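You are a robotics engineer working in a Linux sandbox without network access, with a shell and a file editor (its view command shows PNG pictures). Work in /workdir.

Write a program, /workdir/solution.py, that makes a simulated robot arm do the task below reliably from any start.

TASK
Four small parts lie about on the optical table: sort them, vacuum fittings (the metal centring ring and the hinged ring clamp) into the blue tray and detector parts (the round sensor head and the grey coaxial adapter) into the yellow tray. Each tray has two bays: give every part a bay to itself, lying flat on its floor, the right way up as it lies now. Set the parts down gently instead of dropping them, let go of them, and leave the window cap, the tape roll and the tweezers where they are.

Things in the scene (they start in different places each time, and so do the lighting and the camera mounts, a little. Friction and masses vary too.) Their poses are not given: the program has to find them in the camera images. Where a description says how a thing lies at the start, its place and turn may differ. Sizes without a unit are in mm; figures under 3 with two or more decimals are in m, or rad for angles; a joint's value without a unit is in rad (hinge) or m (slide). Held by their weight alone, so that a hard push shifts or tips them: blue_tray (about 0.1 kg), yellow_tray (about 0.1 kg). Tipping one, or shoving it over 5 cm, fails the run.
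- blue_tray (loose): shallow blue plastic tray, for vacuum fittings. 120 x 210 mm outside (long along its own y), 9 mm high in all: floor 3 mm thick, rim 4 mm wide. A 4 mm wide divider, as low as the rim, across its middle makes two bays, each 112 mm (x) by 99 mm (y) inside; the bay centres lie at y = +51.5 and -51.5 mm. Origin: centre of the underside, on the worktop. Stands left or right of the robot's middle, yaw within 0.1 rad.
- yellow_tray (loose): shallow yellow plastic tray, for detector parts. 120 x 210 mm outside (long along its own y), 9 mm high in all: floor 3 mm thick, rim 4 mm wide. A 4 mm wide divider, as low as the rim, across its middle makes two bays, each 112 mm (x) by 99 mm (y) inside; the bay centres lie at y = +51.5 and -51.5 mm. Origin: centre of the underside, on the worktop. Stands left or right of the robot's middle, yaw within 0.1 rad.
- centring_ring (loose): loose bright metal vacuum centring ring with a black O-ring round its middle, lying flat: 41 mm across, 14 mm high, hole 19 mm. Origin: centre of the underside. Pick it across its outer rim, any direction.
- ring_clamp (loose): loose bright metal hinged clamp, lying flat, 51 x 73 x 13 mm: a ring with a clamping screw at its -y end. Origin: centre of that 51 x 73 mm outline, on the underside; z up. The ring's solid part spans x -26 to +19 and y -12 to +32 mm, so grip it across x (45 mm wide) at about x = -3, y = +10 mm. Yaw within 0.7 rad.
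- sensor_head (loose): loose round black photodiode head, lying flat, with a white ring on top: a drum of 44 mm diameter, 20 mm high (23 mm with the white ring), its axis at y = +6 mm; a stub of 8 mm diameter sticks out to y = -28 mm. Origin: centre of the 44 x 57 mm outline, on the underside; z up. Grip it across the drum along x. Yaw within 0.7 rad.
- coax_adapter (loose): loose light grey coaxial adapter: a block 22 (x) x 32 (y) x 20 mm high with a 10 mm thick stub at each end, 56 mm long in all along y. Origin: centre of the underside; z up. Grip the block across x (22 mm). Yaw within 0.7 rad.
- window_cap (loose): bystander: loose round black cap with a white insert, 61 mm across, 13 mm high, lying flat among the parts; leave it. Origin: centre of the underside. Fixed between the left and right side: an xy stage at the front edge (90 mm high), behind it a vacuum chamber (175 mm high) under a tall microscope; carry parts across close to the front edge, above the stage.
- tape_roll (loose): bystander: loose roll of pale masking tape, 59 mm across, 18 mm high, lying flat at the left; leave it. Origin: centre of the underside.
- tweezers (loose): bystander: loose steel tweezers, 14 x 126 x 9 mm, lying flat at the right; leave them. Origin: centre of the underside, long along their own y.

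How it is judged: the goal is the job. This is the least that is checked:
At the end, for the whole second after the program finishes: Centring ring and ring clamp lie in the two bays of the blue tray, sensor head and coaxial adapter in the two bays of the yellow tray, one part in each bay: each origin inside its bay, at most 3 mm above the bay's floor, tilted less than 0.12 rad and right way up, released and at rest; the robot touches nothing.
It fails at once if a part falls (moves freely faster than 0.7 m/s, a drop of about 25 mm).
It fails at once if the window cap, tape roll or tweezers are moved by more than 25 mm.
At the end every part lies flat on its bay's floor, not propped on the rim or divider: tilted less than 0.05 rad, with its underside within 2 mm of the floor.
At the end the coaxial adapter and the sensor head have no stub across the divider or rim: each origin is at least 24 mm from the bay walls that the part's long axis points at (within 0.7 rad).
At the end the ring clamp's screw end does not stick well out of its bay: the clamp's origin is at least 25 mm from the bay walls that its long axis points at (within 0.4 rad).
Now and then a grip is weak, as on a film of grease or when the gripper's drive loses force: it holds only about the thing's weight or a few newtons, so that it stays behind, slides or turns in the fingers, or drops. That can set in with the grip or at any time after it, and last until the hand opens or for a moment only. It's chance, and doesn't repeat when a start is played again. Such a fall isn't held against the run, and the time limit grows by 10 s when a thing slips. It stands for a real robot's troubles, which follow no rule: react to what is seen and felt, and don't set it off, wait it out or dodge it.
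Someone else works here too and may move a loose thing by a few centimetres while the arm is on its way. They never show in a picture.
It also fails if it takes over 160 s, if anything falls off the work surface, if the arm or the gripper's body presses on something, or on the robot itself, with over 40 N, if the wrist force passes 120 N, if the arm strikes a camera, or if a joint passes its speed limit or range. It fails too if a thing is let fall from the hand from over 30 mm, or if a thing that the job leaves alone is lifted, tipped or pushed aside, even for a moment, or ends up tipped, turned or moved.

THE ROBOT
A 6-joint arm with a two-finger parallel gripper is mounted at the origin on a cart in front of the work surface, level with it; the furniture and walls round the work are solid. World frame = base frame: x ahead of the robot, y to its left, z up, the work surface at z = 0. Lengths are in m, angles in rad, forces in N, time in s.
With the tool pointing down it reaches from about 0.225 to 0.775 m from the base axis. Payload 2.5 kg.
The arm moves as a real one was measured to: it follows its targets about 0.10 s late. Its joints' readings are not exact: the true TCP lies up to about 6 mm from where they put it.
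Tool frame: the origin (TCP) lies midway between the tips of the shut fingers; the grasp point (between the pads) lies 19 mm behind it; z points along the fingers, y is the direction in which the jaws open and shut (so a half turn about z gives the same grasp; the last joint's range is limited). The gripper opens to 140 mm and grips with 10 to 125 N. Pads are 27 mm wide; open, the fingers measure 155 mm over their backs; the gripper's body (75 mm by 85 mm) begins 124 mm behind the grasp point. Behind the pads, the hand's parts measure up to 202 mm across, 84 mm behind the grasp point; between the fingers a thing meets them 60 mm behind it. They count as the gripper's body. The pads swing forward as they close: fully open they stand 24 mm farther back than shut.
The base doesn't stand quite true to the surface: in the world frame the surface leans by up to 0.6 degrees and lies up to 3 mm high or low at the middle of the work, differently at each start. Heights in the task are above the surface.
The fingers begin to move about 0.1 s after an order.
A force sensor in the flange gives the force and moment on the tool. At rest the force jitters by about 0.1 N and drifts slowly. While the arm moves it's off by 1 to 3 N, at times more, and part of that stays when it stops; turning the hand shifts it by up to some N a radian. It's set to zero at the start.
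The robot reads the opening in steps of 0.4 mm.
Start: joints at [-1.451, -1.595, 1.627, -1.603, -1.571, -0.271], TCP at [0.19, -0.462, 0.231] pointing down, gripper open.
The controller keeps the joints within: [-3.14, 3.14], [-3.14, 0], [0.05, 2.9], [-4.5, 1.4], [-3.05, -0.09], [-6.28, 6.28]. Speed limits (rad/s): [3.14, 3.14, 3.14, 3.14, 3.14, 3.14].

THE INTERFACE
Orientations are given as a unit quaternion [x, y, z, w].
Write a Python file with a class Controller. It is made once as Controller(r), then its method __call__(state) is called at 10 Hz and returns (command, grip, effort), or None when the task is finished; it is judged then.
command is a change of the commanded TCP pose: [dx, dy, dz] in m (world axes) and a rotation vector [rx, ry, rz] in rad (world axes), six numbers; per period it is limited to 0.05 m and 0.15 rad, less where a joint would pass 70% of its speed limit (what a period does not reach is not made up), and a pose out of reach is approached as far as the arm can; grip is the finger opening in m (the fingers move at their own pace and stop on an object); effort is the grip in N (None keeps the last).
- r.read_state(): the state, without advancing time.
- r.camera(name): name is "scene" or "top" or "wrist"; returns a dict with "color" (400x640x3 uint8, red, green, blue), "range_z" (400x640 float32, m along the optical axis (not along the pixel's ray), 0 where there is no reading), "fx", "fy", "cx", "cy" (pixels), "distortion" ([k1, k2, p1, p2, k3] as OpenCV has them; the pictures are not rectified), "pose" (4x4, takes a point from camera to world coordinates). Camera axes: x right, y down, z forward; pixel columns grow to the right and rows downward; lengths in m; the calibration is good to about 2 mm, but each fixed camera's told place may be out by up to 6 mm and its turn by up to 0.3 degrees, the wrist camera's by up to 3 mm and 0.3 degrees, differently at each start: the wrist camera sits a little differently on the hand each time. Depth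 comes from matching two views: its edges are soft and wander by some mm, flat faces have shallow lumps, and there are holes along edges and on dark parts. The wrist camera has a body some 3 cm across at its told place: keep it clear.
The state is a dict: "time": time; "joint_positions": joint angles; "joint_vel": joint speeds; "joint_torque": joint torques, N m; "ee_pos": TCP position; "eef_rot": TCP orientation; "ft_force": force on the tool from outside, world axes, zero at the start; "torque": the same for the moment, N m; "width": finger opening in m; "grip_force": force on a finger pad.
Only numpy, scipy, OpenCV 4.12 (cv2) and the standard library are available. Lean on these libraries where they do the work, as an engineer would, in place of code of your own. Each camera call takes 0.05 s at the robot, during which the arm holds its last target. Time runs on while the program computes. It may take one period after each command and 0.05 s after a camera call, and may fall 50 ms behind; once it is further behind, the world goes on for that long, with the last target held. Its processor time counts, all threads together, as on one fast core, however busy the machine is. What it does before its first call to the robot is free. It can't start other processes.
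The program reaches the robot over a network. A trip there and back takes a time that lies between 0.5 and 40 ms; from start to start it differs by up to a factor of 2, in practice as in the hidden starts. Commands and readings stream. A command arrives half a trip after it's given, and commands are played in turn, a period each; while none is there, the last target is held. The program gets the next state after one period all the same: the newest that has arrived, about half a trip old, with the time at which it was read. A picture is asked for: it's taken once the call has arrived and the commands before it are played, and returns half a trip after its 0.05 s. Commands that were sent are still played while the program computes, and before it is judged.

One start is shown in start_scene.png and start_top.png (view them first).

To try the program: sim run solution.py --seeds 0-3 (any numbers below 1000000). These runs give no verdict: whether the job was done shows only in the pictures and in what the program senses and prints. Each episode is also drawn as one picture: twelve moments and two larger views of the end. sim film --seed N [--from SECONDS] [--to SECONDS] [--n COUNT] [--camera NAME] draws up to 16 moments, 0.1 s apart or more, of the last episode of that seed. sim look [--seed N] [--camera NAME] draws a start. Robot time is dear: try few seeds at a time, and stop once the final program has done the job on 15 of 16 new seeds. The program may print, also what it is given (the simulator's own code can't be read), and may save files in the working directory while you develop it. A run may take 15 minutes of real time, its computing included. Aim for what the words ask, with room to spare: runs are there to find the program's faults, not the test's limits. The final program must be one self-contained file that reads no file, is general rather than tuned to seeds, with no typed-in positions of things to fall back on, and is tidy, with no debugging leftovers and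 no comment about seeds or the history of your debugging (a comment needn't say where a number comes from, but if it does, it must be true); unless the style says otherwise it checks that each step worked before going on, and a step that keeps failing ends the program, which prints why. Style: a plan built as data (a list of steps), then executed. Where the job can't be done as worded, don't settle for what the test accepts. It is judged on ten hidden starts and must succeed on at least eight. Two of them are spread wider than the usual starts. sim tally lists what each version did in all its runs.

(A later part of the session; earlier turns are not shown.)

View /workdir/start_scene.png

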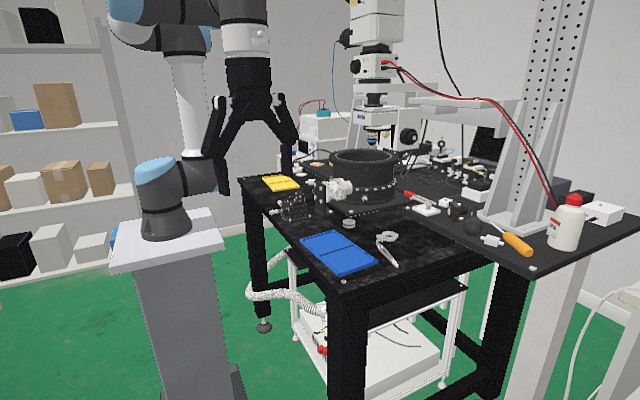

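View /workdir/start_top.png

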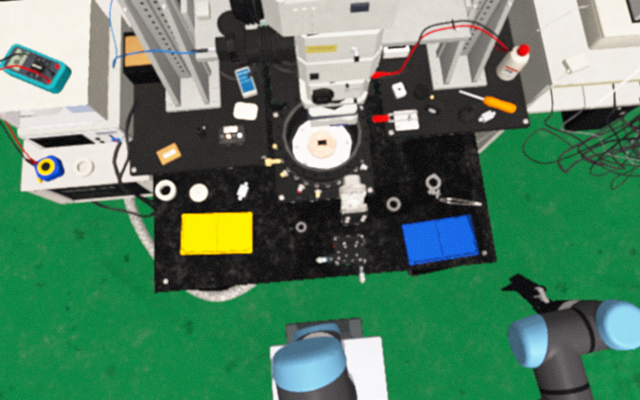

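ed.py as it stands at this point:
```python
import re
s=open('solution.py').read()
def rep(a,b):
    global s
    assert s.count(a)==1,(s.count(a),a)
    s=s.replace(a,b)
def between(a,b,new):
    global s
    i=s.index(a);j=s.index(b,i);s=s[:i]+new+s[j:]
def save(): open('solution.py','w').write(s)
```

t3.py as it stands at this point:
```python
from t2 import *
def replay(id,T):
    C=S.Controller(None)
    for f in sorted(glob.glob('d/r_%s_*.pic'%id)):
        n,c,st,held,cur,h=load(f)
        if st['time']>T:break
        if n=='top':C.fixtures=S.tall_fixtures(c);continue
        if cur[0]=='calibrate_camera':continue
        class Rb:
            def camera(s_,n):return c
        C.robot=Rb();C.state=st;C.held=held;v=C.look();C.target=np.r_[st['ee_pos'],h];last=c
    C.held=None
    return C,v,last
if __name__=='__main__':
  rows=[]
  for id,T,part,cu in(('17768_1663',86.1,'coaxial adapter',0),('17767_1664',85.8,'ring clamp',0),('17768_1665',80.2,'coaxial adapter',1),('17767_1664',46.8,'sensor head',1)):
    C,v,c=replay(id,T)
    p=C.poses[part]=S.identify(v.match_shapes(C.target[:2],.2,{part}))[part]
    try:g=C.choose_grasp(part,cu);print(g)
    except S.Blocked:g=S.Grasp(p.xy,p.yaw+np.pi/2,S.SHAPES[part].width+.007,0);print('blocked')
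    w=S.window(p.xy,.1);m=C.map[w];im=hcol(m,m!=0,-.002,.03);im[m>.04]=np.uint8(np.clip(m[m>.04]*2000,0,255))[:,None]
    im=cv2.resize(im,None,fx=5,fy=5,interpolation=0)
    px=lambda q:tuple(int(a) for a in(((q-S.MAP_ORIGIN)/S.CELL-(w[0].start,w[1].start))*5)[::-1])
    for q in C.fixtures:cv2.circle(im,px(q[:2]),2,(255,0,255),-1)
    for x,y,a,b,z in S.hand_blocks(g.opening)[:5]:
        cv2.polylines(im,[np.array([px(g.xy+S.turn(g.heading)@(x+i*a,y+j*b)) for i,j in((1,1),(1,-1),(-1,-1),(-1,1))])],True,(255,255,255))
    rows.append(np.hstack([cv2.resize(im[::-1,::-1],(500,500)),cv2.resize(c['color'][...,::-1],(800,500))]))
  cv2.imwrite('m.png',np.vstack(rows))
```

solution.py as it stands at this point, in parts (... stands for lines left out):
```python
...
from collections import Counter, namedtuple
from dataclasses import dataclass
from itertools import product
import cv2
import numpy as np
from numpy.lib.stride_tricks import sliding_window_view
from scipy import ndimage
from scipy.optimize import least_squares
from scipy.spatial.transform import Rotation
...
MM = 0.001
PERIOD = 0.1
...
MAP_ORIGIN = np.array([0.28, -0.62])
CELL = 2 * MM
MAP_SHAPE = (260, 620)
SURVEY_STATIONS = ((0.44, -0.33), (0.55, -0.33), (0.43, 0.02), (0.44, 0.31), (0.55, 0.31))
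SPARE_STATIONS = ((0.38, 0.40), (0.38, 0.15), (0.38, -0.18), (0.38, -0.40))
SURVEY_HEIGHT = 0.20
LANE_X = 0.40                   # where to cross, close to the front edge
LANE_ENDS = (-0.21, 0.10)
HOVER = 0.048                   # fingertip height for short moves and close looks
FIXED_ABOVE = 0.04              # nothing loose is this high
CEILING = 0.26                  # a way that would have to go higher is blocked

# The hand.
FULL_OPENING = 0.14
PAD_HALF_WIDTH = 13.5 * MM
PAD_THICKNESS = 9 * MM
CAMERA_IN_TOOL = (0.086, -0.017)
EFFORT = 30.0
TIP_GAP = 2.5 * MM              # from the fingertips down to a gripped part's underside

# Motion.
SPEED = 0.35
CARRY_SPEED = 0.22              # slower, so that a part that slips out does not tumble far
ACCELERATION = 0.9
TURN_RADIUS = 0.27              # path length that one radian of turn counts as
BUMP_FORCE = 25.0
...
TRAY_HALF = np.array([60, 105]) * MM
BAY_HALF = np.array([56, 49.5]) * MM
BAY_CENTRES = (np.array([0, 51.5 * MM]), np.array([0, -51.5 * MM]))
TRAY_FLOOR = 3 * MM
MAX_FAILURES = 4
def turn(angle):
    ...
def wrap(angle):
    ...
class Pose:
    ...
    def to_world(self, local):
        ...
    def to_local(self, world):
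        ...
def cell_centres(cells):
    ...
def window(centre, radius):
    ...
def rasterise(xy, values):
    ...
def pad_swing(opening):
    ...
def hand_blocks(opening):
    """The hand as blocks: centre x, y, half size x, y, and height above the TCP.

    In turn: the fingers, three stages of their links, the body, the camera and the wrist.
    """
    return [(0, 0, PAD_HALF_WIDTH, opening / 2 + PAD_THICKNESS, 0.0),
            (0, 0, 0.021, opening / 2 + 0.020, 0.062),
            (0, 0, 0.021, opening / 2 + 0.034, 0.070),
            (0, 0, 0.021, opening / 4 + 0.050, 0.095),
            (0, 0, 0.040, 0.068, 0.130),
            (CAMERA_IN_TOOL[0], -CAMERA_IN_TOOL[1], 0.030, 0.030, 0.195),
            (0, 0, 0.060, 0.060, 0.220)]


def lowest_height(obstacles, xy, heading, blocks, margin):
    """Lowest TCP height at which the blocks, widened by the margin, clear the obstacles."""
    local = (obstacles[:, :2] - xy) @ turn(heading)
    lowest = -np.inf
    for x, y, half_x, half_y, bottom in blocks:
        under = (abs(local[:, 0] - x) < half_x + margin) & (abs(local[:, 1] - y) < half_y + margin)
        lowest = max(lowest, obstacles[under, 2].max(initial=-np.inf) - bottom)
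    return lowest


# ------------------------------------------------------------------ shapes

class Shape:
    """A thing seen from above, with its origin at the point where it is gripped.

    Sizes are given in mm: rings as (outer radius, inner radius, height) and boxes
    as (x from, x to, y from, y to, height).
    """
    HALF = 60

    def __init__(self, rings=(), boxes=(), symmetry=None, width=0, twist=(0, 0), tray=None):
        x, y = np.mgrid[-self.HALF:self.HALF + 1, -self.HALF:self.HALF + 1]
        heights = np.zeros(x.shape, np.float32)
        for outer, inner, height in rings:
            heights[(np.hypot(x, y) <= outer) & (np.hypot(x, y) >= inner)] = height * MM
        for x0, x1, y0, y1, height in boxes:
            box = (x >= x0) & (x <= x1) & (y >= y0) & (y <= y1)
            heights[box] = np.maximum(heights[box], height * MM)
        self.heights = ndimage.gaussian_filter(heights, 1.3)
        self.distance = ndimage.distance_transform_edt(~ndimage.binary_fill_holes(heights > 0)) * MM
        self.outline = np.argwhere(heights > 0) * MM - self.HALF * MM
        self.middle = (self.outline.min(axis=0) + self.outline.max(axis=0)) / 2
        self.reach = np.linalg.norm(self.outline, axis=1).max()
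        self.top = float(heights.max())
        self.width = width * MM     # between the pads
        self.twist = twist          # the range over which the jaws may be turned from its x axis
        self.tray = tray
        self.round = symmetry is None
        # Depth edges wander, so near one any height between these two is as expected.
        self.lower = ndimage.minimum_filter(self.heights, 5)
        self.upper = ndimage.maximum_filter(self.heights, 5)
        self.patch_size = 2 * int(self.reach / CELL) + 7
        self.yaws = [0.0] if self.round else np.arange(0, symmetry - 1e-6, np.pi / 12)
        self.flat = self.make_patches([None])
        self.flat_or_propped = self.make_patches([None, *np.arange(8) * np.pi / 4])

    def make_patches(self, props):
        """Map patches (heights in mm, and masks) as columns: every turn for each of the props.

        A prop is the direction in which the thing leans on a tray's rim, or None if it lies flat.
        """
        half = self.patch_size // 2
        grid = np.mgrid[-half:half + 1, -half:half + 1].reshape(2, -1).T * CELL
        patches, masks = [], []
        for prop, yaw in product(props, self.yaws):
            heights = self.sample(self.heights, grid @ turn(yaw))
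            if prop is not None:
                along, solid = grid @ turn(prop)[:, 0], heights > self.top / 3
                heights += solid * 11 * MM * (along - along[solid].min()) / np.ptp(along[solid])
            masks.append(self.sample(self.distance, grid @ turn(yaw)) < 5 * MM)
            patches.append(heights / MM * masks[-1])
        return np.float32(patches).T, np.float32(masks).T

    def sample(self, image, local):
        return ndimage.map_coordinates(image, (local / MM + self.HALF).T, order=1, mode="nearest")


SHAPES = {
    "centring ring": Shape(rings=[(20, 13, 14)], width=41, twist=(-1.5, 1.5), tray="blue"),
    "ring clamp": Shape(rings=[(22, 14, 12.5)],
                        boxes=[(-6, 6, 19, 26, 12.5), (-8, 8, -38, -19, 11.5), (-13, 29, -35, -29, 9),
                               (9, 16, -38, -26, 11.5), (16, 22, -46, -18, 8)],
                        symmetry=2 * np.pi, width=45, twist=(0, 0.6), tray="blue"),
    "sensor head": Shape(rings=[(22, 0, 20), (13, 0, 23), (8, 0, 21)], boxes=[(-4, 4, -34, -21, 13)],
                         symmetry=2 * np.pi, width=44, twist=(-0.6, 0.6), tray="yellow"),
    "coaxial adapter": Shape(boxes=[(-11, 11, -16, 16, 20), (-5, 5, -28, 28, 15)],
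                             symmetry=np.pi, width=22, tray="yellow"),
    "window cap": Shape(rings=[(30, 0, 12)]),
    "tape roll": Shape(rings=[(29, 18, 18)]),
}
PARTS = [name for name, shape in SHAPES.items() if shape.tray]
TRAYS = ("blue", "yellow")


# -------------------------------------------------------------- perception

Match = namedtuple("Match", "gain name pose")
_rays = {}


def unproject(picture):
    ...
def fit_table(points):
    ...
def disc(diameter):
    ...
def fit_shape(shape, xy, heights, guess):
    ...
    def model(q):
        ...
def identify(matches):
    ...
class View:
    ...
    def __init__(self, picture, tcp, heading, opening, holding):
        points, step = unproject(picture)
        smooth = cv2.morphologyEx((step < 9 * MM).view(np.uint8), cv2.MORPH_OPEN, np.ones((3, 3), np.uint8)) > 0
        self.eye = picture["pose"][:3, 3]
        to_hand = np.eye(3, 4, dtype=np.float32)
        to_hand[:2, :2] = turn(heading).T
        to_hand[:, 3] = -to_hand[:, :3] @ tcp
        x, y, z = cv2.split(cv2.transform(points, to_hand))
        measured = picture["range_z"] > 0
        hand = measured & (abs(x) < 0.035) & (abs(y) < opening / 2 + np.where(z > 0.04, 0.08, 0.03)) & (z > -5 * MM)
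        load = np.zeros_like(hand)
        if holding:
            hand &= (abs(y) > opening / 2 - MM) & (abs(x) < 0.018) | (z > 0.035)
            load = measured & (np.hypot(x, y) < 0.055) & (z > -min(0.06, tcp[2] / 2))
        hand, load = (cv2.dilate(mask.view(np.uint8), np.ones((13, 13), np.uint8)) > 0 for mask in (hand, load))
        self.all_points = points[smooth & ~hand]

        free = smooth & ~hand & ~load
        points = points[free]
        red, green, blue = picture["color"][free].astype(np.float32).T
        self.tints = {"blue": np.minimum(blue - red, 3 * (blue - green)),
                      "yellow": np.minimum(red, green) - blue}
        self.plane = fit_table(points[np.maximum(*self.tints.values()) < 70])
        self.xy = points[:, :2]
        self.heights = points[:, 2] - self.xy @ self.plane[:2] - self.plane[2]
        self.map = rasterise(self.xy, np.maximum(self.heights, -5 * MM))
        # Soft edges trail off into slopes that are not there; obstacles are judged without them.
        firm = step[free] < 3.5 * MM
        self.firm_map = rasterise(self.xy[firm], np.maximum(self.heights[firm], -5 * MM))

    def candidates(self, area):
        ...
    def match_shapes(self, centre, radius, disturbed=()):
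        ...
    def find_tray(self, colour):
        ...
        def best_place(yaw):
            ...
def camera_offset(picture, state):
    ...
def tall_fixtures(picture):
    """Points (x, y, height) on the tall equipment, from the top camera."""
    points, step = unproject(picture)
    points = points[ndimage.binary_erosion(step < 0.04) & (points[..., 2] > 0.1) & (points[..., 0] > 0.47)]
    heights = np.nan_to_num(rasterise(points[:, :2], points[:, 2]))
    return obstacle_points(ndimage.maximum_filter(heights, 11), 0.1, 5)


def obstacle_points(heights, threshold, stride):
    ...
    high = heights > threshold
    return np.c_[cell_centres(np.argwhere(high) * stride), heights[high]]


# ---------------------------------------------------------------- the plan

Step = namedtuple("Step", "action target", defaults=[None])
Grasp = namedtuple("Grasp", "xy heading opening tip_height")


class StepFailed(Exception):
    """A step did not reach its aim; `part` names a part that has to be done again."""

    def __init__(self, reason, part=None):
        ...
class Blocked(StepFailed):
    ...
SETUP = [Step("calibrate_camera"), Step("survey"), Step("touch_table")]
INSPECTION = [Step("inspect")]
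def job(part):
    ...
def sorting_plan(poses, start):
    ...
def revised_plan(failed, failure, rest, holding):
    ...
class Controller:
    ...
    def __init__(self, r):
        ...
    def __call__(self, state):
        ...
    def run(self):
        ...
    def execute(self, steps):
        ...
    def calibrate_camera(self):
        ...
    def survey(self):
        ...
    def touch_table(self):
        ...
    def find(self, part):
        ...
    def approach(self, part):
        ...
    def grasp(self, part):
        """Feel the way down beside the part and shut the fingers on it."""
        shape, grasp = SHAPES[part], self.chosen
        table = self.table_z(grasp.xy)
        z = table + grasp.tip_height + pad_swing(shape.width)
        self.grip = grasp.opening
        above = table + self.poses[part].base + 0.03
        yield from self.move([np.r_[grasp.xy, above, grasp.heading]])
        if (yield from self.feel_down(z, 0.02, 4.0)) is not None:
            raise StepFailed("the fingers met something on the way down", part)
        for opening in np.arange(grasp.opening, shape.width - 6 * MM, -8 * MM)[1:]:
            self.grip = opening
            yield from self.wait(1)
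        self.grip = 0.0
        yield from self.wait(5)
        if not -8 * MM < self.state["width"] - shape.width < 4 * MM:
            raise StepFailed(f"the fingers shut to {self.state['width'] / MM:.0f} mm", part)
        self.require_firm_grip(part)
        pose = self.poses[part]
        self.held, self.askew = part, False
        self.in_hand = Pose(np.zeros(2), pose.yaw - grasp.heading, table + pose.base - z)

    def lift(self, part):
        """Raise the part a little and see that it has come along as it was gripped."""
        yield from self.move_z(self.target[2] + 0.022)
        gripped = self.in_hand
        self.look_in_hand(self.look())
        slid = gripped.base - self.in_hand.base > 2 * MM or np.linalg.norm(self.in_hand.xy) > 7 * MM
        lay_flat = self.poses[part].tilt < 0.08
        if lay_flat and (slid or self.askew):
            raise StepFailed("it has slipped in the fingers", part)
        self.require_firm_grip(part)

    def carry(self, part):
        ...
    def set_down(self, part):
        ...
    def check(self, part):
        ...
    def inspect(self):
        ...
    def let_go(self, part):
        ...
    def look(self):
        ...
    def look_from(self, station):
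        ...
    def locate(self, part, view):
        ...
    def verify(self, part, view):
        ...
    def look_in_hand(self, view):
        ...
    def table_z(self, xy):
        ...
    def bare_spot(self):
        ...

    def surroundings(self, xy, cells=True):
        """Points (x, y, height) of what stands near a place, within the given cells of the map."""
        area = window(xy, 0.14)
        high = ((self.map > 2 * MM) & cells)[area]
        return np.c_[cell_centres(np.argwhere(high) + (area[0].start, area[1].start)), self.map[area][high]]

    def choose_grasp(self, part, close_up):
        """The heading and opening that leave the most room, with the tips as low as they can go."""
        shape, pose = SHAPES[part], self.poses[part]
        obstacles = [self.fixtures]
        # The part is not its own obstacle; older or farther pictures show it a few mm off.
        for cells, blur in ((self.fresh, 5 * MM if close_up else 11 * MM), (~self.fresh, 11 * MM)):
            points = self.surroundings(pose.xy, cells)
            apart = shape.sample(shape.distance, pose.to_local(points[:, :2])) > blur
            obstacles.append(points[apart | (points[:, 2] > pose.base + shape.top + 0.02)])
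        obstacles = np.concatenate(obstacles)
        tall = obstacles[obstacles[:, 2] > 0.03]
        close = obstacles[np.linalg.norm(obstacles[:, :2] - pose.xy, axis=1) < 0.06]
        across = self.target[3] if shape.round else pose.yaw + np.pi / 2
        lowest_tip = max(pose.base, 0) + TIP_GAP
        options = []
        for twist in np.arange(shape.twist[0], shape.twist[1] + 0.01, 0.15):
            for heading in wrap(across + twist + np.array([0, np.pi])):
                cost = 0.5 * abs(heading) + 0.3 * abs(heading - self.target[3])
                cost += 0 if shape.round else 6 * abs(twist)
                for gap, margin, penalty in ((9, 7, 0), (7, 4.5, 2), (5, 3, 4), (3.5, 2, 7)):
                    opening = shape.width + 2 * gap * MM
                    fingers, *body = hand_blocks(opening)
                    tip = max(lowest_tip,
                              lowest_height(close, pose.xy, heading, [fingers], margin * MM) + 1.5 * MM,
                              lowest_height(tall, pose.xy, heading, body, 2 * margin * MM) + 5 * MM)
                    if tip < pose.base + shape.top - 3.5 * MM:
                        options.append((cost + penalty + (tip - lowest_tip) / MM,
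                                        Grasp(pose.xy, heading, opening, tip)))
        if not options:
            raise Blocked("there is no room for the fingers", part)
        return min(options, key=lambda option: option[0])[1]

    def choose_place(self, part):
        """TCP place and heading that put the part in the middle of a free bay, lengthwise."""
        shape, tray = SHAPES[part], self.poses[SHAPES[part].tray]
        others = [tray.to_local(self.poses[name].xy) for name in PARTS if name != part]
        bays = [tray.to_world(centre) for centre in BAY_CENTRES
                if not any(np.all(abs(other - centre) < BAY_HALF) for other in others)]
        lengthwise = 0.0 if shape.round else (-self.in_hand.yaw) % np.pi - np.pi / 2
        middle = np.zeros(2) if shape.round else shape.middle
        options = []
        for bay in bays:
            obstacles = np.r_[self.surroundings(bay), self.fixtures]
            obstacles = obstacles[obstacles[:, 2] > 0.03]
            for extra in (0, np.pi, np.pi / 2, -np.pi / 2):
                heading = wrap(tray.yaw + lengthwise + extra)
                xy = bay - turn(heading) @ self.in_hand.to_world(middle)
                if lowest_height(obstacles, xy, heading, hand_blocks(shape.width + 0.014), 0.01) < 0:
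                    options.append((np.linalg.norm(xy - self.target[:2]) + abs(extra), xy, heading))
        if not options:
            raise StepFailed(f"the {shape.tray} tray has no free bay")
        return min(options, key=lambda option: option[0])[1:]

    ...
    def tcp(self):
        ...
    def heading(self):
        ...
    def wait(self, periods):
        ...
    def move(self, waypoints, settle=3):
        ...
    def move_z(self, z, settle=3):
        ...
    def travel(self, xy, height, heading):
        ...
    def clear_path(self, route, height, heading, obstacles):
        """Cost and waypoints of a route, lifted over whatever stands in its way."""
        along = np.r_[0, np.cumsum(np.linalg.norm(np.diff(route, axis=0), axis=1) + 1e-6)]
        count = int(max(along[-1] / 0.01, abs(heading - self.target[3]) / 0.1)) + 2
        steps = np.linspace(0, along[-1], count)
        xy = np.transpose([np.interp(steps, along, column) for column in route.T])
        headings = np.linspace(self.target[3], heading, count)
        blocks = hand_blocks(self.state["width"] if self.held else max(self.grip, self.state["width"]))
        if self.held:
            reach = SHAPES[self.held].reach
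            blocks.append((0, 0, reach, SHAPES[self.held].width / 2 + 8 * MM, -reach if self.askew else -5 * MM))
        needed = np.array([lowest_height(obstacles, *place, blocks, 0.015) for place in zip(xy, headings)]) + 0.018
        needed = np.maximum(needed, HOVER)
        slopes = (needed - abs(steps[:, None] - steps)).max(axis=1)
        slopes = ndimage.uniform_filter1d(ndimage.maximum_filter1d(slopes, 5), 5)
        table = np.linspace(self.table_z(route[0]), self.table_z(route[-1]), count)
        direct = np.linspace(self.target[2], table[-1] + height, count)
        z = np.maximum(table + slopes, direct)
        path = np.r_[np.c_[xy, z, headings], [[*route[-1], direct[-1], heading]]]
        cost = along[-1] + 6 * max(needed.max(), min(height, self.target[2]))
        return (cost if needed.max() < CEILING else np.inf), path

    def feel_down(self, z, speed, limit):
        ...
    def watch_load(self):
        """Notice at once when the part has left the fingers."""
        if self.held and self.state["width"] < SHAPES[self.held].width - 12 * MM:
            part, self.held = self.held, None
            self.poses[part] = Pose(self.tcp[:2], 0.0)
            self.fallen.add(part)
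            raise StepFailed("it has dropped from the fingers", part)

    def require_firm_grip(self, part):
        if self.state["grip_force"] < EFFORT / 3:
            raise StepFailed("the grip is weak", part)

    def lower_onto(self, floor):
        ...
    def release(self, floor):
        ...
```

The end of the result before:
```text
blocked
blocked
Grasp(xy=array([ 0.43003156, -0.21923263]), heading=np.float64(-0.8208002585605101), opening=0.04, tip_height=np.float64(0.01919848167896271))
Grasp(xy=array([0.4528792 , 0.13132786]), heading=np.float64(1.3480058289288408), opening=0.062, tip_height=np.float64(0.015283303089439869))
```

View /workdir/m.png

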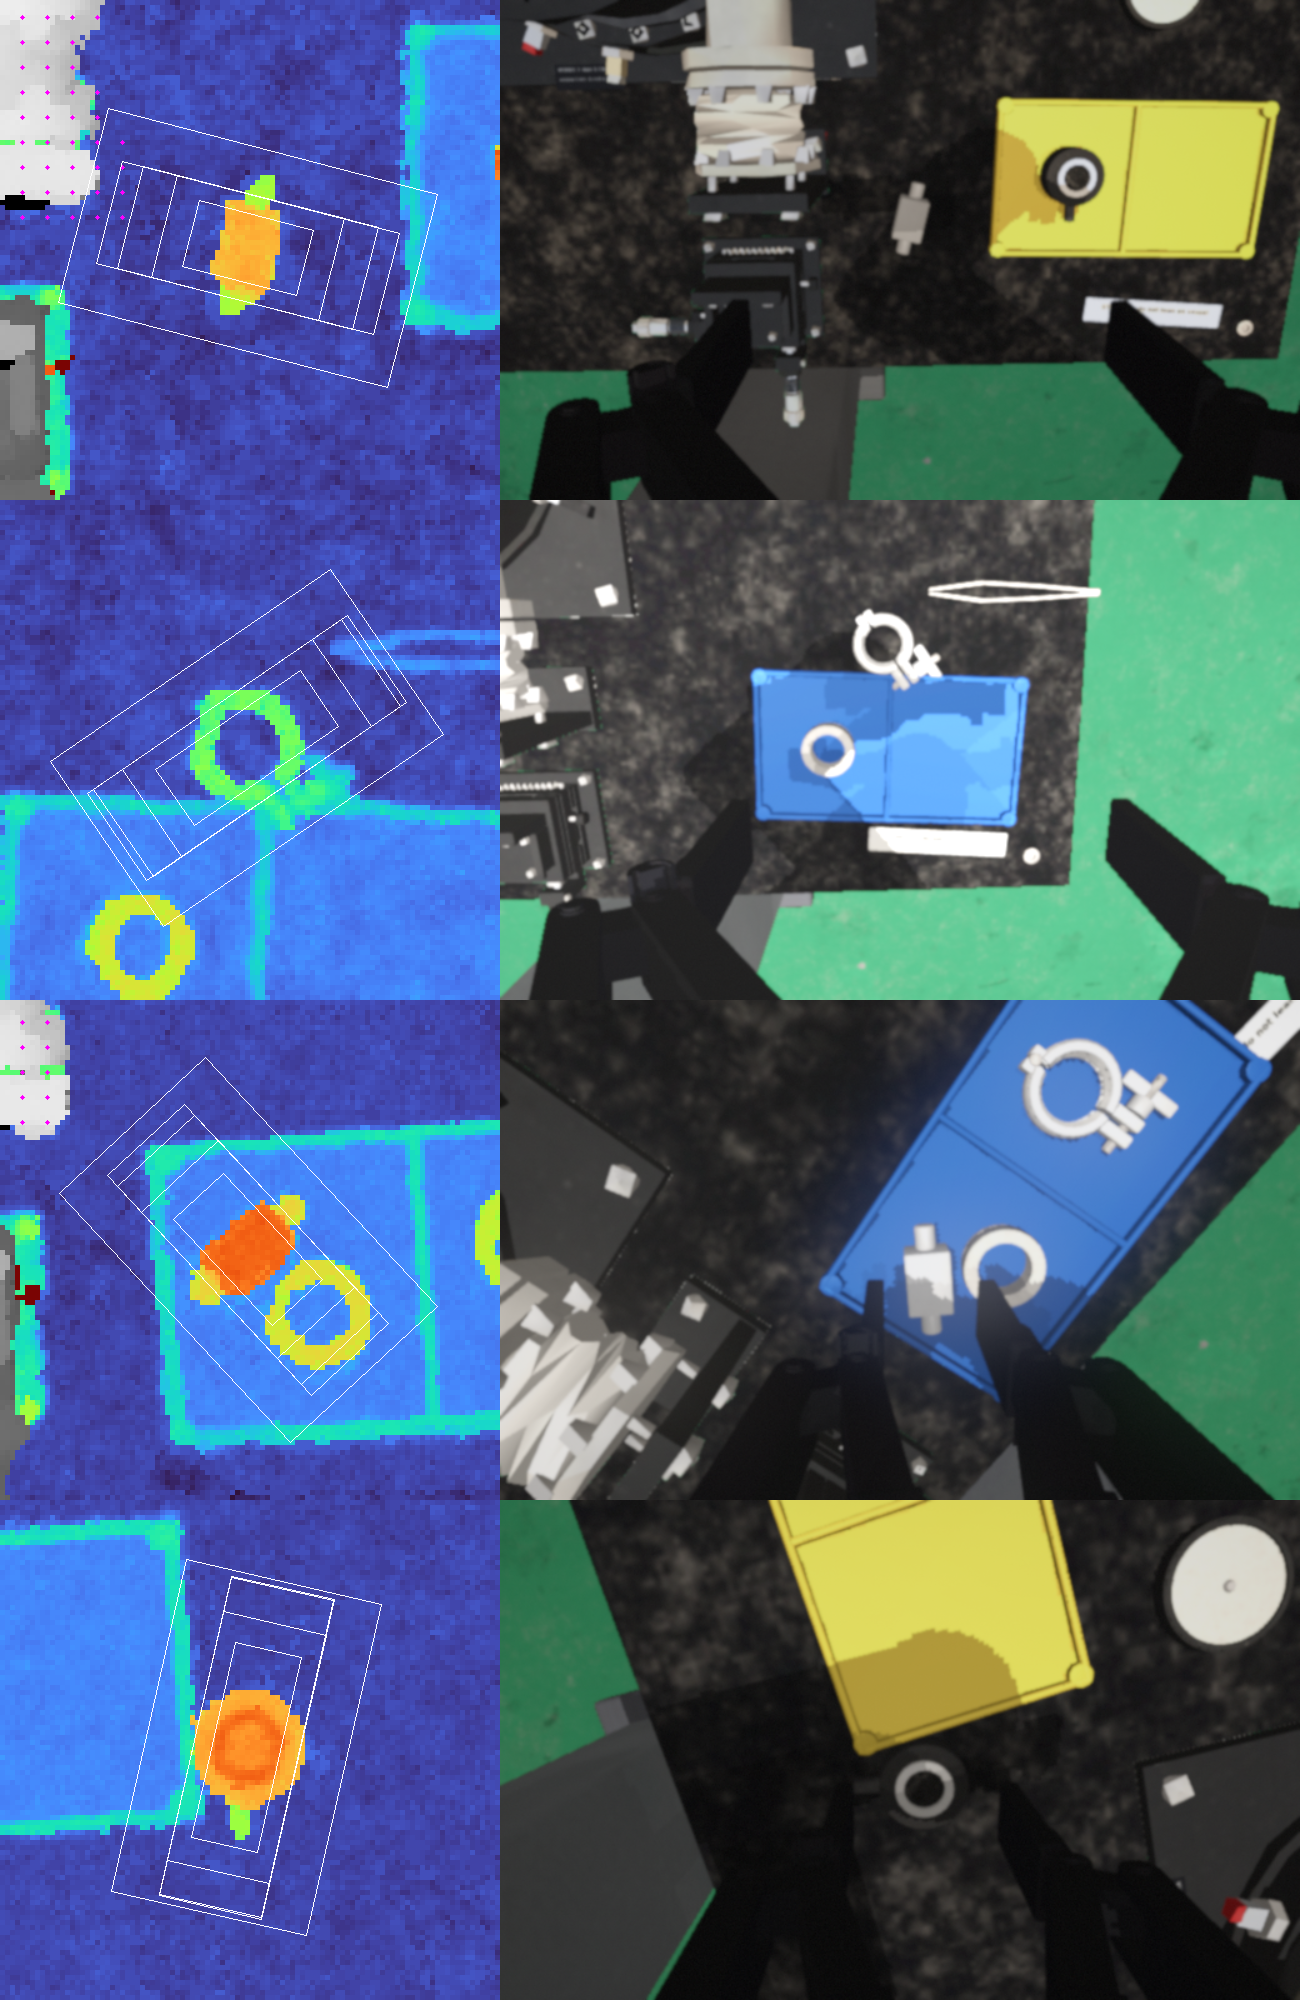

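```bash
cd /workdir; cat > e10.py <<'E'
from ed import *
rep("(points[..., 2] > 0.1) & (points[..., 0] > 0.47)","(points[..., 2] > 0.145) & (points[..., 0] > 0.5)")
rep("on the tall equipment, from the top camera.","on equipment too tall for the wrist camera to see whole.")
rep("opening / 4 + 0.050, 0.095)","opening / 4 + 0.047, 0.100)")
rep("< EFFORT / 3:","< 0.7 * EFFORT:")
rep("class Shape:\n    \"\"\"A thing seen from above, with its origin at the point where it is gripped.",
'''# A way to hold a part: the width between the pads, the directions the jaws may shut in (from the
# part's x axis), the point between the pads, and a cost that keeps a fallback for tight spots.
Hold = namedtuple("Hold", "width twists centre cost", defaults=[(0, 0), 0])


class Shape:
    """A thing seen from above, with its origin in the middle of its main body.''')
rep("symmetry=None, width=0, twist=(0, 0), tray=None","symmetry=None, tray=None, holds=()")
between("        self.width = width * MM","        self.tray = tray","        self.holds = holds\n")
between('SHAPES = {','    "window cap"','''SHAPES = {
    "centring ring": Shape(
        rings=[(20, 13, 14)], tray="blue",
        holds=[Hold(41 * MM, np.linspace(-1.5, 1.5, 21))]),
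    "ring clamp": Shape(
        rings=[(22, 14, 11.7)], symmetry=2 * np.pi, tray="blue",
        boxes=[(-6, 6, 19, 26, 11.7), (-8, 8, -38, -19, 11), (-13, 29, -35, -29, 8.5),
               (9, 16, -38, -26, 11), (16, 22, -46, -18, 7.5)],
        holds=[Hold(45 * MM, np.linspace(0, 0.6, 5)), Hold(68 * MM, [np.pi / 2], (-2 * MM, -7 * MM), 16)]),
    "sensor head": Shape(
        rings=[(22, 0, 20), (13, 0, 23), (8, 0, 21)], boxes=[(-4, 4, -34, -21, 13)],
        symmetry=2 * np.pi, tray="yellow",
        holds=[Hold(44 * MM, np.linspace(-0.75, 0.75, 11))]),
    "coaxial adapter": Shape(
        boxes=[(-11, 11, -16, 16, 20), (-5, 5, -28, 28, 15)], symmetry=np.pi, tray="yellow",
        holds=[Hold(22 * MM, [0]), Hold(56 * MM, [np.pi / 2], cost=10)]),
''')
rep('"xy heading opening tip_height"','"xy heading width opening tip_height"')
rep('''        shape, grasp = SHAPES[part], self.chosen
''','''        pose, grasp = self.poses[part], self.chosen
''')
rep("pad_swing(shape.width)","pad_swing(grasp.width)")
rep("above = table + self.poses[part].base + 0.03","above = table + pose.base + 0.03")
rep("np.arange(grasp.opening, shape.width - 6","np.arange(grasp.opening, grasp.width - 6")
rep('self.state["width"] - shape.width < 4','self.state["width"] - grasp.width < 4')
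rep('''        pose = self.poses[part]
        self.held, self.askew = part, False
        self.in_hand = Pose(np.zeros(2), pose.yaw''','''        self.held, self.askew = part, False
        hand = Pose(grasp.xy, grasp.heading)
        self.in_hand = Pose(hand.to_local(pose.xy), pose.yaw''')
rep("np.linalg.norm(self.in_hand.xy) > 7","np.linalg.norm(self.in_hand.xy - gripped.xy) > 7")
between("    def choose_grasp(","    def choose_place(",'''    def neighbours(self, part, close_up):
        """The surroundings of a part without the part itself, which old or far pictures show a few mm off."""
        shape, pose = SHAPES[part], self.poses[part]
        obstacles = [self.fixtures]
        for cells, blur in ((self.fresh, 5 * MM if close_up else 11 * MM), (~self.fresh, 11 * MM)):
            points = self.surroundings(pose.xy, cells)
            apart = shape.sample(shape.distance, pose.to_local(points[:, :2])) > blur
            obstacles.append(points[apart | (points[:, 2] > pose.base + shape.top + 0.02)])
        return np.concatenate(obstacles)

    def choose_grasp(self, part, close_up):
        """The hold, heading and opening that leave the most room, with the tips as low as they can go."""
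        shape, pose = SHAPES[part], self.poses[part]
        obstacles = self.neighbours(part, close_up)
        tall = obstacles[obstacles[:, 2] > 0.03]
        close = obstacles[np.linalg.norm(obstacles[:, :2] - pose.xy, axis=1) < 0.08]
        across = self.target[3] if shape.round else pose.yaw + np.pi / 2
        lowest_tip = max(pose.base, 0) + TIP_GAP
        options = []
        for hold in shape.holds:
            xy = pose.to_world(np.array(hold.centre))
            for twist, flip, (gap, margin, tightness) in product(hold.twists, (0, np.pi), CLEARANCES):
                heading, opening = wrap(across + twist + flip), hold.width + 2 * gap
                fingers, *body = hand_blocks(opening)
                tip = max(lowest_tip, lowest_height(close, xy, heading, [fingers], margin) + 1.5 * MM,
                          lowest_height(tall, xy, heading, body, 1.5 * margin) + 5 * MM)
                bite = pose.base + shape.top - tip
                if bite > 1.2 * MM:
                    cost = (hold.cost + tightness + (tip - lowest_tip) / MM + 20 * (bite < 5 * MM)
                            + 0.5 * abs(heading) + 0.3 * abs(heading - self.target[3])
                            + (0 if shape.round else 6 * abs(twist)))
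                    options.append((cost, Grasp(xy, heading, hold.width, opening, tip)))
        if not options:
            raise Blocked("there is no room for the fingers", part)
        return min(options, key=lambda option: option[0])[1]

''')
rep("# Motion.\n","""# From roomy to tight: gap between pad and part, margin round the fingers, and the cost of using it.
CLEARANCES = ((9 * MM, 7 * MM, 0), (7 * MM, 4.5 * MM, 2), (5 * MM, 3 * MM, 4), (3.5 * MM, 2 * MM, 7))

# Motion.
""")
rep("a gripped part's underside\n\n","a gripped part's underside\n")
rep("hand_blocks(shape.width + 0.014)","hand_blocks(self.chosen.width + 0.014)")
rep("blocks.append((0, 0, reach, SHAPES[self.held].width / 2 + 8 * MM, -reach if self.askew else -5 * MM))","blocks.append((0, 0, reach, reach, -reach if self.askew else self.in_hand.base))")
rep("SHAPES[self.held].width - 12 * MM","self.chosen.width - 12 * MM")
rep("np.hypot(x, y) < 0.055","np.hypot(x, y) < 0.06")
save()
E
python3 e10.py; sed -i "s/g=S.Grasp(p.xy,p.yaw+np.pi\/2,S.SHAPES\[part\].width+.007,0)/g=S.Grasp(p.xy,0,.02,.03,0)/" t3.py; python3 t3.py; grep -n "\.width" solution.py
python3 - <<'E'
import pickle,glob
for f in sorted(glob.glob('/workdir/d/r_*.log')):
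    L=pickle.load(open(f,'rb'));print(f,[(round(l['time'],1),l['cur'][0],round(l['grip_force'],1)) for l in L if l['held'] and l['grip_force']<22 and l['width']>.012][::4])
E
for s in $(seq 20 43); do sim look --seed $s --camera top; done | awk '{print $2}' > looks.txt; python3 -c "
import cv2,numpy as np
ims=[cv2.imread(f.strip())[125:295,130:520] for f in open('looks.txt')]
cv2.imwrite('m2.png',cv2.resize(np.vstack([np.hstack(ims[k:k+4]) for k in range(0,24,4)]),None,fx=1.25,fy=1.25,interpolation=cv2.INTER_CUBIC))"
```

View /workdir/m2.png

```text
Grasp(xy=array([ 0.45873818, -0.20912451]), heading=np.float64(-0.25359258968671483), width=0.022, opening=0.036, tip_height=0.0025)
Grasp(xy=array([ 0.53681699, -0.36686564]), heading=np.float64(0.6006226559956378), width=0.045, opening=0.063, tip_height=np.float64(0.009892048999667167))
Grasp(xy=array([ 0.43003156, -0.21923263]), heading=np.float64(0.7499960682343882), width=0.056, opening=0.07, tip_height=np.float64(0.010314300410449504))
Grasp(xy=array([0.4528792 , 0.13132786]), heading=np.float64(1.3480058289288408), width=0.044, opening=0.062, tip_height=np.float64(0.015283303089439869))
630:        z = table + grasp.tip_height + pad_swing(grasp.width)
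636:        for opening in np.arange(grasp.opening, grasp.width - 6 * MM, -8 * MM)[1:]:
641:        if not -8 * MM < self.state["width"] - grasp.width < 4 * MM:
816:                heading, opening = wrap(across + twist + flip), hold.width + 2 * gap
825:                    options.append((cost, Grasp(xy, heading, hold.width, opening, tip)))
845:                if lowest_height(obstacles, xy, heading, hand_blocks(self.chosen.width + 0.014), 0.01) < 0:
945:        if self.held and self.state["width"] < self.chosen.width - 12 * MM:
/workdir/d/r_17767_1664.log [(19.1, 'carry', 0.0), (41.4, 'carry', 0.0), (61.1, 'lift', 11.3), (61.5, 'lift', 11.3), (62.0, 'carry', 11.3), (62.4, 'carry', 0.0), (83.4, 'carry', 0.0)]
/workdir/d/r_17768_1663.log [(18.6, 'carry', 0.0), (19.0, 'carry', 0.0), (38.0, 'carry', 0.0), (67.1, 'carry', 0.0)]
/workdir/d/r_17768_1665.log [(18.1, 'carry', 0.0), (37.5, 'carry', 0.0), (56.8, 'carry', 0.0), (57.2, 'carry', 0.0), (63.9, 'lift', 15.0), (64.4, 'carry', 15.0), (64.8, 'carry', 15.0), (65.3, 'set_down', 15.0), (65.7, 'set_down', 15.0), (66.1, 'set_down', 15.0), (66.5, 'set_down', 15.0), (66.9, 'set_down', 15.0), (67.3, 'set_down', 15.0), (75.9, 'carry', 0.0)]
```

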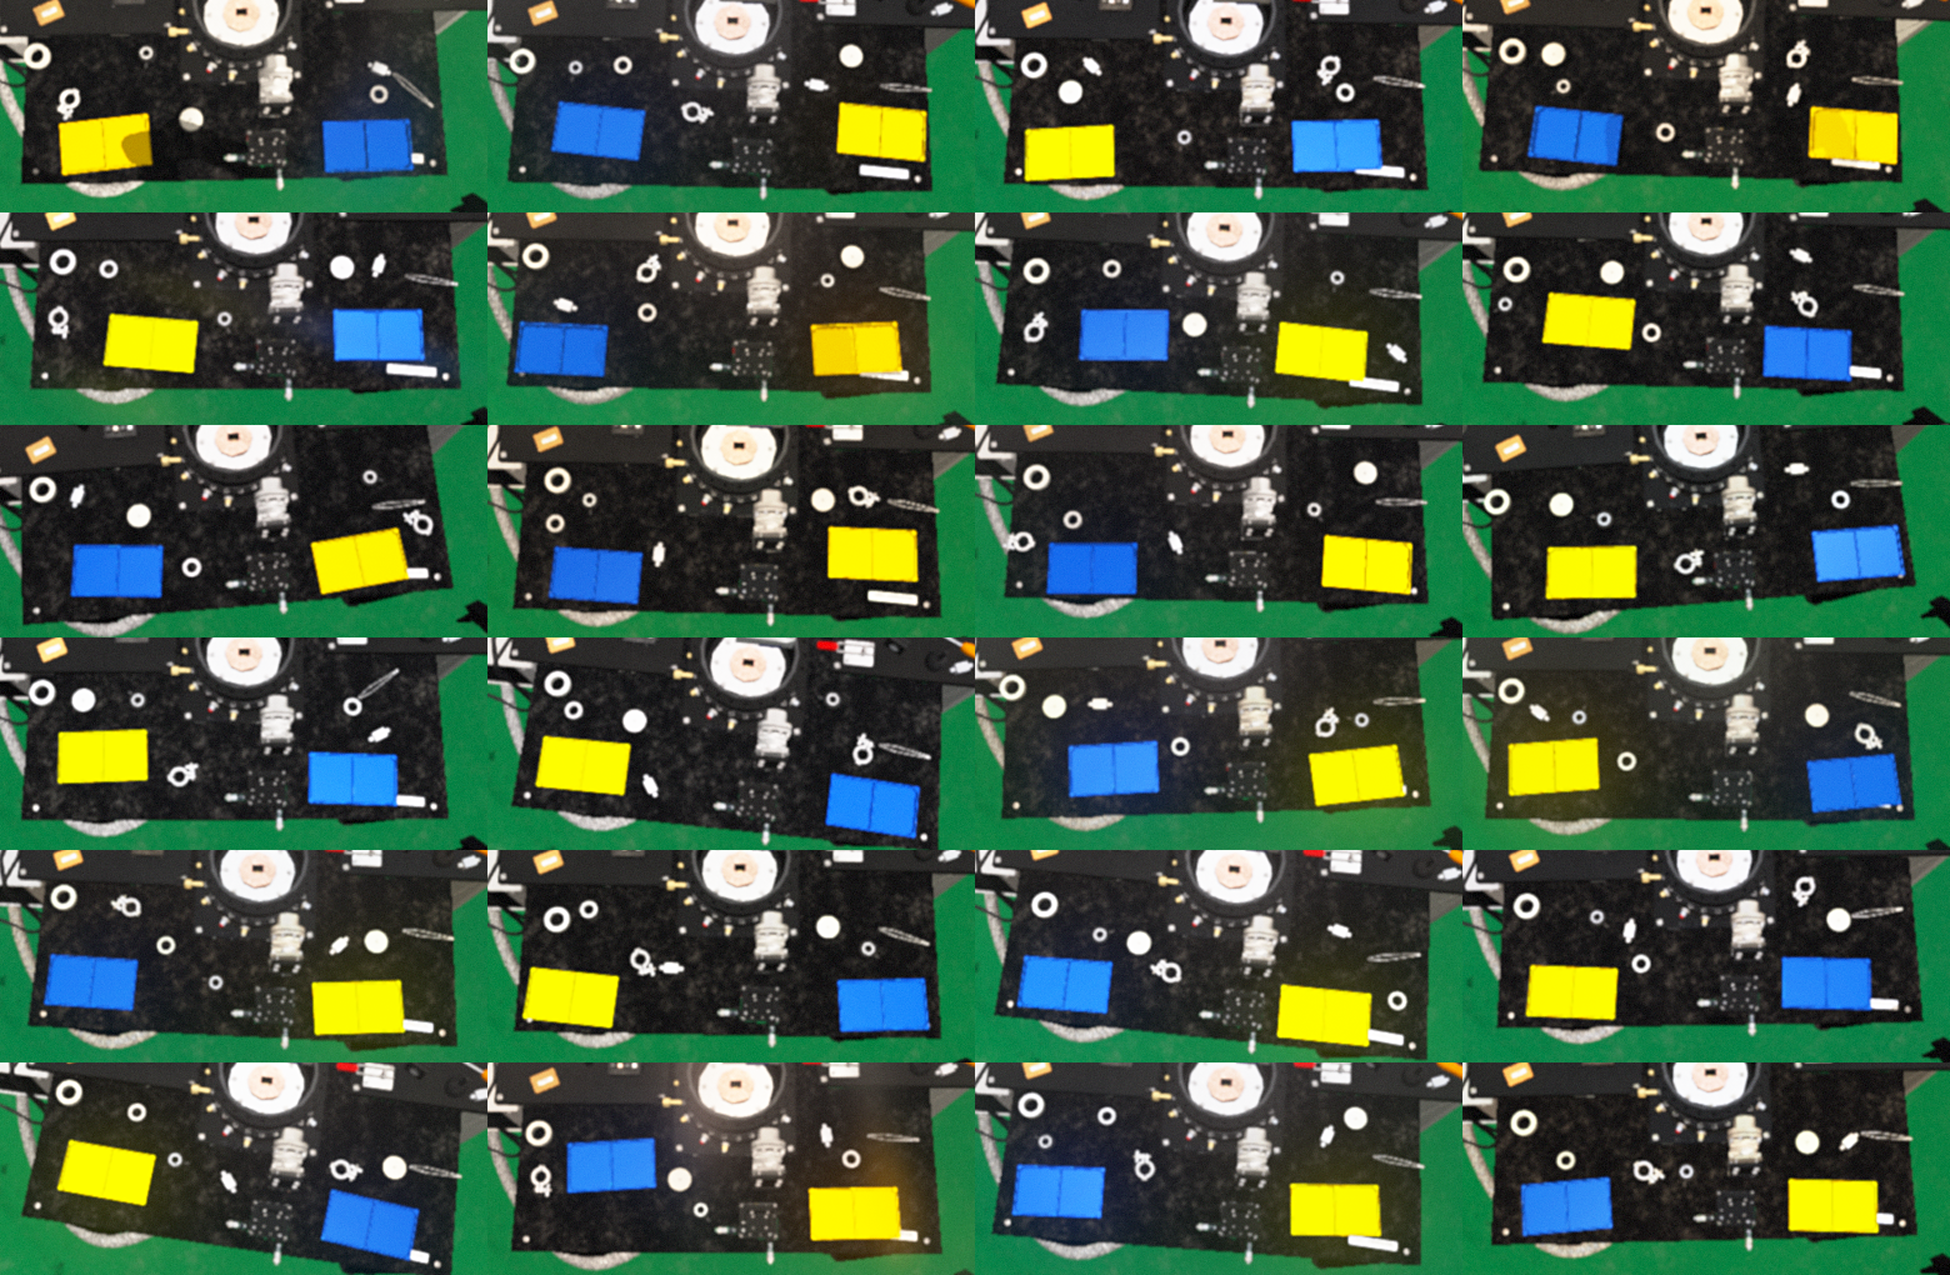

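```bash
cd /workdir; cat > e11.py <<'E'
from ed import *
rep('''            apart = shape.sample(shape.distance, pose.to_local(points[:, :2])) > blur
            obstacles.append(points[apart | (''','''            apart = shape.sample(shape.distance, pose.to_local(points[:, :2]))
            # Depth reads thin things such as the tweezers too low.
            thin = (apart > 9 * MM) & ~self.on_tray(points[:, :2])
            points[thin, 2] = np.maximum(points[thin, 2], 10 * MM)
            obstacles.append(points[(apart > blur) | (''')
rep('''    def neighbours(''','''    def on_tray(self, xy):
        return np.any([np.all(abs(self.poses[colour].to_local(xy)) < TRAY_HALF + 6 * MM, axis=1)
                       for colour in TRAYS], axis=0)

    def neighbours(''')
save()
E
python3 e11.py; rm d/r_*; cat solution.py devtail.py > dev.py; (cat dev.py; echo "
for _n in ('ring clamp','coaxial adapter'): SHAPES[_n].holds=SHAPES[_n].holds[1:]") > dev2.py
F='^       [a-z]* *[a-z]*\(|set_down|calibrate|survey $'; sim run dev2.py --seeds 8 | grep -Ev "$F";  sim run dev.py --seeds 20,28,29,30 | grep -Ev "$F"
```

```text
seed 8: ran (38.89 s, 0.78 s of it while the program computed)
  peaks (forces smoothed over 0.04 s; joint_speed as a share of its limit): {'wrist_N': 14.54, 'joint_speed': 0.32}
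  printed:
    12.3 touch_table [-0.8  1.4  2. ]
    13.4 approach ring clamp (0.6085 0.3416) y0.61 b0.1 t0.019 s0.99 h0.61 o86 tip2.6
    16.3 s: grasp ring clamp: the fingers shut to 40 mm
    17.2 let_go ring clamp 
    19.0 find ring clamp (0.6114 0.3383) y0.64 b-0.4 t0.027 s0.98 in tray [151.6 -16.9]
    20.6 approach ring clamp (0.6127 0.3360) y0.60 b-0.1 t0.023 s0.99 h0.60 o86 tip2.5
    23.4 s: grasp ring clamp: the fingers shut to 41 mm
    24.2 let_go ring clamp 
    26.1 find ring clamp (0.6154 0.3325) y0.62 b-0.5 t0.029 s0.98 in tray [155.1 -23. ]
    27.7 approach ring clamp (0.6166 0.3304) y0.60 b0.0 t0.025 s0.99 h0.60 o86 tip2.5
    30.5 s: grasp ring clamp: the fingers shut to 40 mm
    31.4 let_go ring clamp 
    33.2 find ring clamp (0.6189 0.3267) y0.63 b-0.5 t0.017 s0.98 in tray [158. -29.]
    34.8 approach ring clamp (0.6203 0.3247) y0.60 b-0.0 t0.022 s0.99 h0.60 o86 tip2.5
    37.6 s: grasp ring clamp: the fingers shut to 40 mm
    Giving up: 'grasp ring clamp' failed 4 times, last because the fingers shut to 40 mm.
    saved 18333_2026
seed 8 drawn, picture: /workdir/pics/film_16_8.png
1 run
seed 20: ran (59.17 s, 1.97 s of it while the program computed)
  peaks (forces smoothed over 0.04 s; joint_speed as a share of its limit): {'wrist_N': 19.15, 'joint_speed': 0.37}; upsets: ['centring_ring was moved 26 mm at 1.4 s']
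  printed:
    12.6 touch_table [-1.3  0.3  2.4]
    13.8 approach ring clamp (0.5272 0.3787) y-2.19 b0.0 t0.025 s0.97 h-0.62 o63 tip2.5
    16.7 grasp ring clamp w41.6 f29.9
    17.3 lift ring clamp (0.0004 -0.0002) y-1.55 b-4.0 t0.000 s1.00 askew False fit b-0.3 t0.022 s0.99
    21.5 carry ring clamp (0.0006 0.0001) y-1.56 b-4.0 t0.000 s1.00 askew False fit b-0.2 t0.023 s0.99
    25.4 check ring clamp (0.4134 -0.2811) y-1.54 b2.9 t0.022 s0.97 in tray [ 9.5 53.7]
    26.6 approach centring ring (0.5057 -0.3523) y-0.26 b-0.0 t0.009 s1.00 h0.00 o59 tip2.5
    29.6 grasp centring ring w37.8 f29.3
    30.2 lift centring ring (0.0002 0.0001) y-0.27 b-3.7 t0.000 s1.00 askew False fit b-0.1 t0.004 s1.00
    31.3 carry centring ring (0.0003 0.0002) y-0.27 b-3.7 t0.000 s1.00 askew False fit b-0.0 t0.004 s1.00
    35.3 check centring ring (0.4036 -0.3842) y-0.27 b2.9 t0.019 s1.00 in tray [ -0.4 -51.2]
    37.2 approach coaxial adapter (0.5901 -0.3737) y2.73 b-0.1 t0.021 s1.00 h1.16 o40 tip2.5
    40.2 grasp coaxial adapter w20.4 f31.0
    40.8 lift coaxial adapter (-0.0005 0.0006) y1.53 b-2.8 t0.000 s1.00 askew False fit b-0.2 t0.028 s1.00
    45.1 carry coaxial adapter (-0.0003 0.0007) y1.51 b-2.8 t0.000 s1.00 askew False fit b-0.1 t0.025 s1.00
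    49.1 check coaxial adapter (0.4231 0.2394) y1.75 b2.8 t0.008 s1.00 in tray [  1.6 -54.2]
    49.1 s: approach sensor head: the way is blocked
    49.3 let_go sensor head 
    52.0 find sensor head (0.6354 0.1954) y2.91 b0.2 t0.009 s0.95 in tray [ 207.2 -123.3]
    52.0 s: approach sensor head: the way is blocked
    52.3 let_go sensor head 
    54.7 find sensor head (0.6357 0.1954) y2.32 b0.0 t0.007 s0.96 in tray [ 207.4 -123.3]
    54.7 s: approach sensor head: the way is blocked
    55.0 let_go sensor head 
    57.5 find sensor head (0.6359 0.1960) y-1.56 b-0.1 t0.009 s0.99 in tray [ 207.7 -122.8]
    57.5 s: approach sensor head: the way is blocked
    Giving up: 'approach sensor head' failed 4 times, last because the way is blocked.
    saved 18445_2052
seed 28: ran (67.18 s, 1.18 s of it while the program computed)
  peaks (forces smoothed over 0.04 s; joint_speed as a share of its limit): {'wrist_N': 13.33, 'joint_speed': 0.42}
  printed:
    12.0 touch_table [-3.2  1.7 -0.3]
    13.0 approach coaxial adapter (0.6221 0.3478) y1.19 b-0.1 t0.011 s1.00 h-0.38 o40 tip2.5
    16.1 grasp coaxial adapter w20.4 f30.4
    16.7 lift coaxial adapter (0.0006 -0.0000) y1.58 b-2.8 t0.000 s1.00 askew False fit b-0.0 t0.008 s1.00
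    20.8 carry coaxial adapter (0.0003 0.0003) y1.56 b-2.8 t0.000 s1.00 askew False fit b-0.0 t0.008 s1.00
    24.7 check coaxial adapter (0.4080 -0.2620) y1.66 b2.7 t0.027 s1.00 in tray [-0.1 49.3]
    26.2 approach ring clamp (0.4852 -0.4730) y2.11 b0.1 t0.023 s0.96 h0.54 o63 tip2.6
    29.1 grasp ring clamp w41.6 f29.9
    29.7 lift ring clamp (-0.0000 0.0002) y1.57 b-4.0 t0.000 s1.00 askew False fit b-0.3 t0.011 s0.97
    33.9 carry ring clamp (0.0001 -0.0000) y1.57 b-4.0 t0.000 s1.00 askew False fit b-0.2 t0.008 s0.99
    37.9 check ring clamp (0.4186 0.2091) y1.49 b2.9 t0.023 s0.97 in tray [-10.1 -54.9]
    39.1 approach centring ring (0.4265 0.0850) y-0.39 b0.1 t0.007 s1.00 h-0.08 o59 tip2.6
    42.0 grasp centring ring w37.8 f29.2
    42.6 lift centring ring (0.0001 -0.0000) y-0.30 b-3.7 t0.000 s1.00 askew False fit b-0.1 t0.005 s1.00
    44.9 carry centring ring (0.0002 0.0004) y-0.30 b-3.7 t0.000 s1.00 askew False fit b-0.2 t0.002 s1.00
    48.8 check centring ring (0.4388 0.3082) y-0.20 b3.0 t0.006 s1.00 in tray [-0.3 51.3]
    52.1 approach sensor head (0.6101 -0.3582) y-0.24 b-0.1 t0.012 s1.00 h1.33 o62 tip2.5
    55.0 grasp sensor head w42.0 f29.9
    55.6 lift sensor head (-0.0004 -0.0000) y-1.55 b-4.0 t0.000 s1.00 askew False fit b-0.2 t0.015 s1.00
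    58.1 carry sensor head (-0.0003 -0.0001) y-1.55 b-4.0 t0.000 s1.00 askew False fit b-0.2 t0.014 s1.00
    62.0 check sensor head (0.4217 -0.3596) y-1.51 b2.9 t0.003 s1.00 in tray [  5.6 -51.4]
    65.6 inspect 
    All four parts lie in their bays.
    saved 18445_2056
seed 29: ran (70.16 s, 1.68 s of it while the program computed)
  peaks (forces smoothed over 0.04 s; joint_speed as a share of its limit): {'wrist_N': 17.47, 'joint_speed': 0.33}
  printed:
    12.5 touch_table [ 0.2 -0.   1.3]
    13.5 approach sensor head (0.5901 0.3200) y-1.49 b0.2 t0.006 s1.00 h0.08 o62 tip2.7
    16.6 grasp sensor head w42.0 f29.9
    17.2 lift sensor head (0.0004 -0.0000) y-1.63 b-4.0 t0.000 s1.00 askew False fit b-0.2 t0.009 s1.00
    22.3 carry sensor head (0.0003 0.0002) y-1.58 b-4.0 t0.000 s1.00 askew False fit b-0.1 t0.007 s1.00
    26.2 check sensor head (0.4849 -0.3151) y-1.57 b3.1 t0.003 s1.00 in tray [ 6.9 51.8]
    27.8 approach ring clamp (0.6197 -0.3354) y-0.53 b0.2 t0.026 s0.98 h1.05 o63 tip2.7
    30.7 grasp ring clamp w41.6 f29.8
    31.3 lift ring clamp (-0.0002 -0.0000) y-1.57 b-4.0 t0.000 s1.00 askew False fit b-0.3 t0.024 s0.97
    35.8 carry ring clamp (-0.0002 -0.0000) y-1.57 b-4.0 t0.000 s1.00 askew False fit b-0.1 t0.022 s0.99
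    39.7 check ring clamp (0.4181 0.2510) y-1.59 b3.0 t0.028 s0.97 in tray [ 10.1 -47.8]
    40.8 approach coaxial adapter (0.4616 0.1473) y1.49 b0.1 t0.012 s1.00 h-0.08 o40 tip2.6
    43.8 grasp coaxial adapter w20.4 f29.8
    44.4 lift coaxial adapter (-0.0001 0.0001) y1.54 b-2.7 t0.000 s1.00 askew False fit b0.0 t0.013 s1.00
    48.1 carry coaxial adapter (0.0003 -0.0000) y1.55 b-2.7 t0.000 s1.00 askew False fit b-0.0 t0.006 s1.00
    52.0 check coaxial adapter (0.4771 -0.4141) y1.60 b3.0 t0.012 s1.00 in tray [  0.1 -53.1]
    55.4 approach centring ring (0.5316 0.4014) y-0.14 b0.2 t0.011 s1.00 h0.02 o59 tip2.7
    58.5 grasp centring ring w37.8 f29.3
    59.1 lift centring ring (0.0006 0.0001) y-0.16 b-3.7 t0.000 s1.00 askew False fit b-0.1 t0.009 s1.00
    61.0 carry centring ring (0.0007 -0.0001) y-0.16 b-3.7 t0.000 s1.00 askew False fit b0.0 t0.018 s0.99
    64.8 check centring ring (0.4116 0.3470) y0.01 b3.2 t0.013 s1.00 in tray [-0.5 54. ]
    68.6 inspect 
    All four parts lie in their bays.
    saved 18445_2053
seed 30: ran (38.73 s, 1.02 s of it while the program computed)
  peaks (forces smoothed over 0.04 s; joint_speed as a share of its limit): {'wrist_N': 18.72, 'joint_speed': 0.4}
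  printed:
    12.3 touch_table [-0.5  0.4  0.7]
    13.1 approach centring ring (0.5155 0.3342) y-0.18 b0.0 t0.007 s1.00 h0.00 o59 tip2.5
    16.1 grasp centring ring w37.8 f29.3
    16.8 lift centring ring (-0.0001 0.0004) y-0.18 b-3.7 t0.000 s1.00 askew False fit b-0.3 t0.007 s1.00
    18.0 carry centring ring (0.0000 0.0007) y-0.18 b-3.7 t0.000 s1.00 askew False fit b-0.3 t0.001 s1.00
    22.1 check centring ring (0.3964 0.3306) y-0.64 b2.8 t0.003 s1.00 in tray [-0.4 53.7]
    24.1 s: approach ring clamp: the ring clamp is not where it was
    24.3 let_go ring clamp 
    26.5 find ring clamp (0.4599 0.4529) y2.96 b-0.6 t0.024 s0.99 in tray [ 67.9 173.3]
    28.5 s: approach ring clamp: the ring clamp is not where it was
    28.7 let_go ring clamp 
    30.9 find ring clamp (0.4601 0.4530) y2.96 b-0.5 t0.047 s0.99 in tray [ 68.1 173.5]
    32.9 s: approach ring clamp: the ring clamp is not where it was
    33.1 let_go ring clamp 
    35.3 find ring clamp (0.4603 0.4532) y2.97 b-0.9 t0.037 s0.99 in tray [ 68.3 173.6]
    37.2 s: approach ring clamp: the ring clamp is not where it was
    Giving up: 'approach ring clamp' failed 4 times, last because the ring clamp is not where it was.
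    saved 18445_2054
seed 20 drawn, picture: /workdir/pics/film_20_20.png
seed 28 drawn, picture: /workdir/pics/film_20_28.png
seed 29 drawn, picture: /workdir/pics/film_20_29.png
seed 30 drawn, picture: /workdir/pics/film_20_30.png
4 run
```

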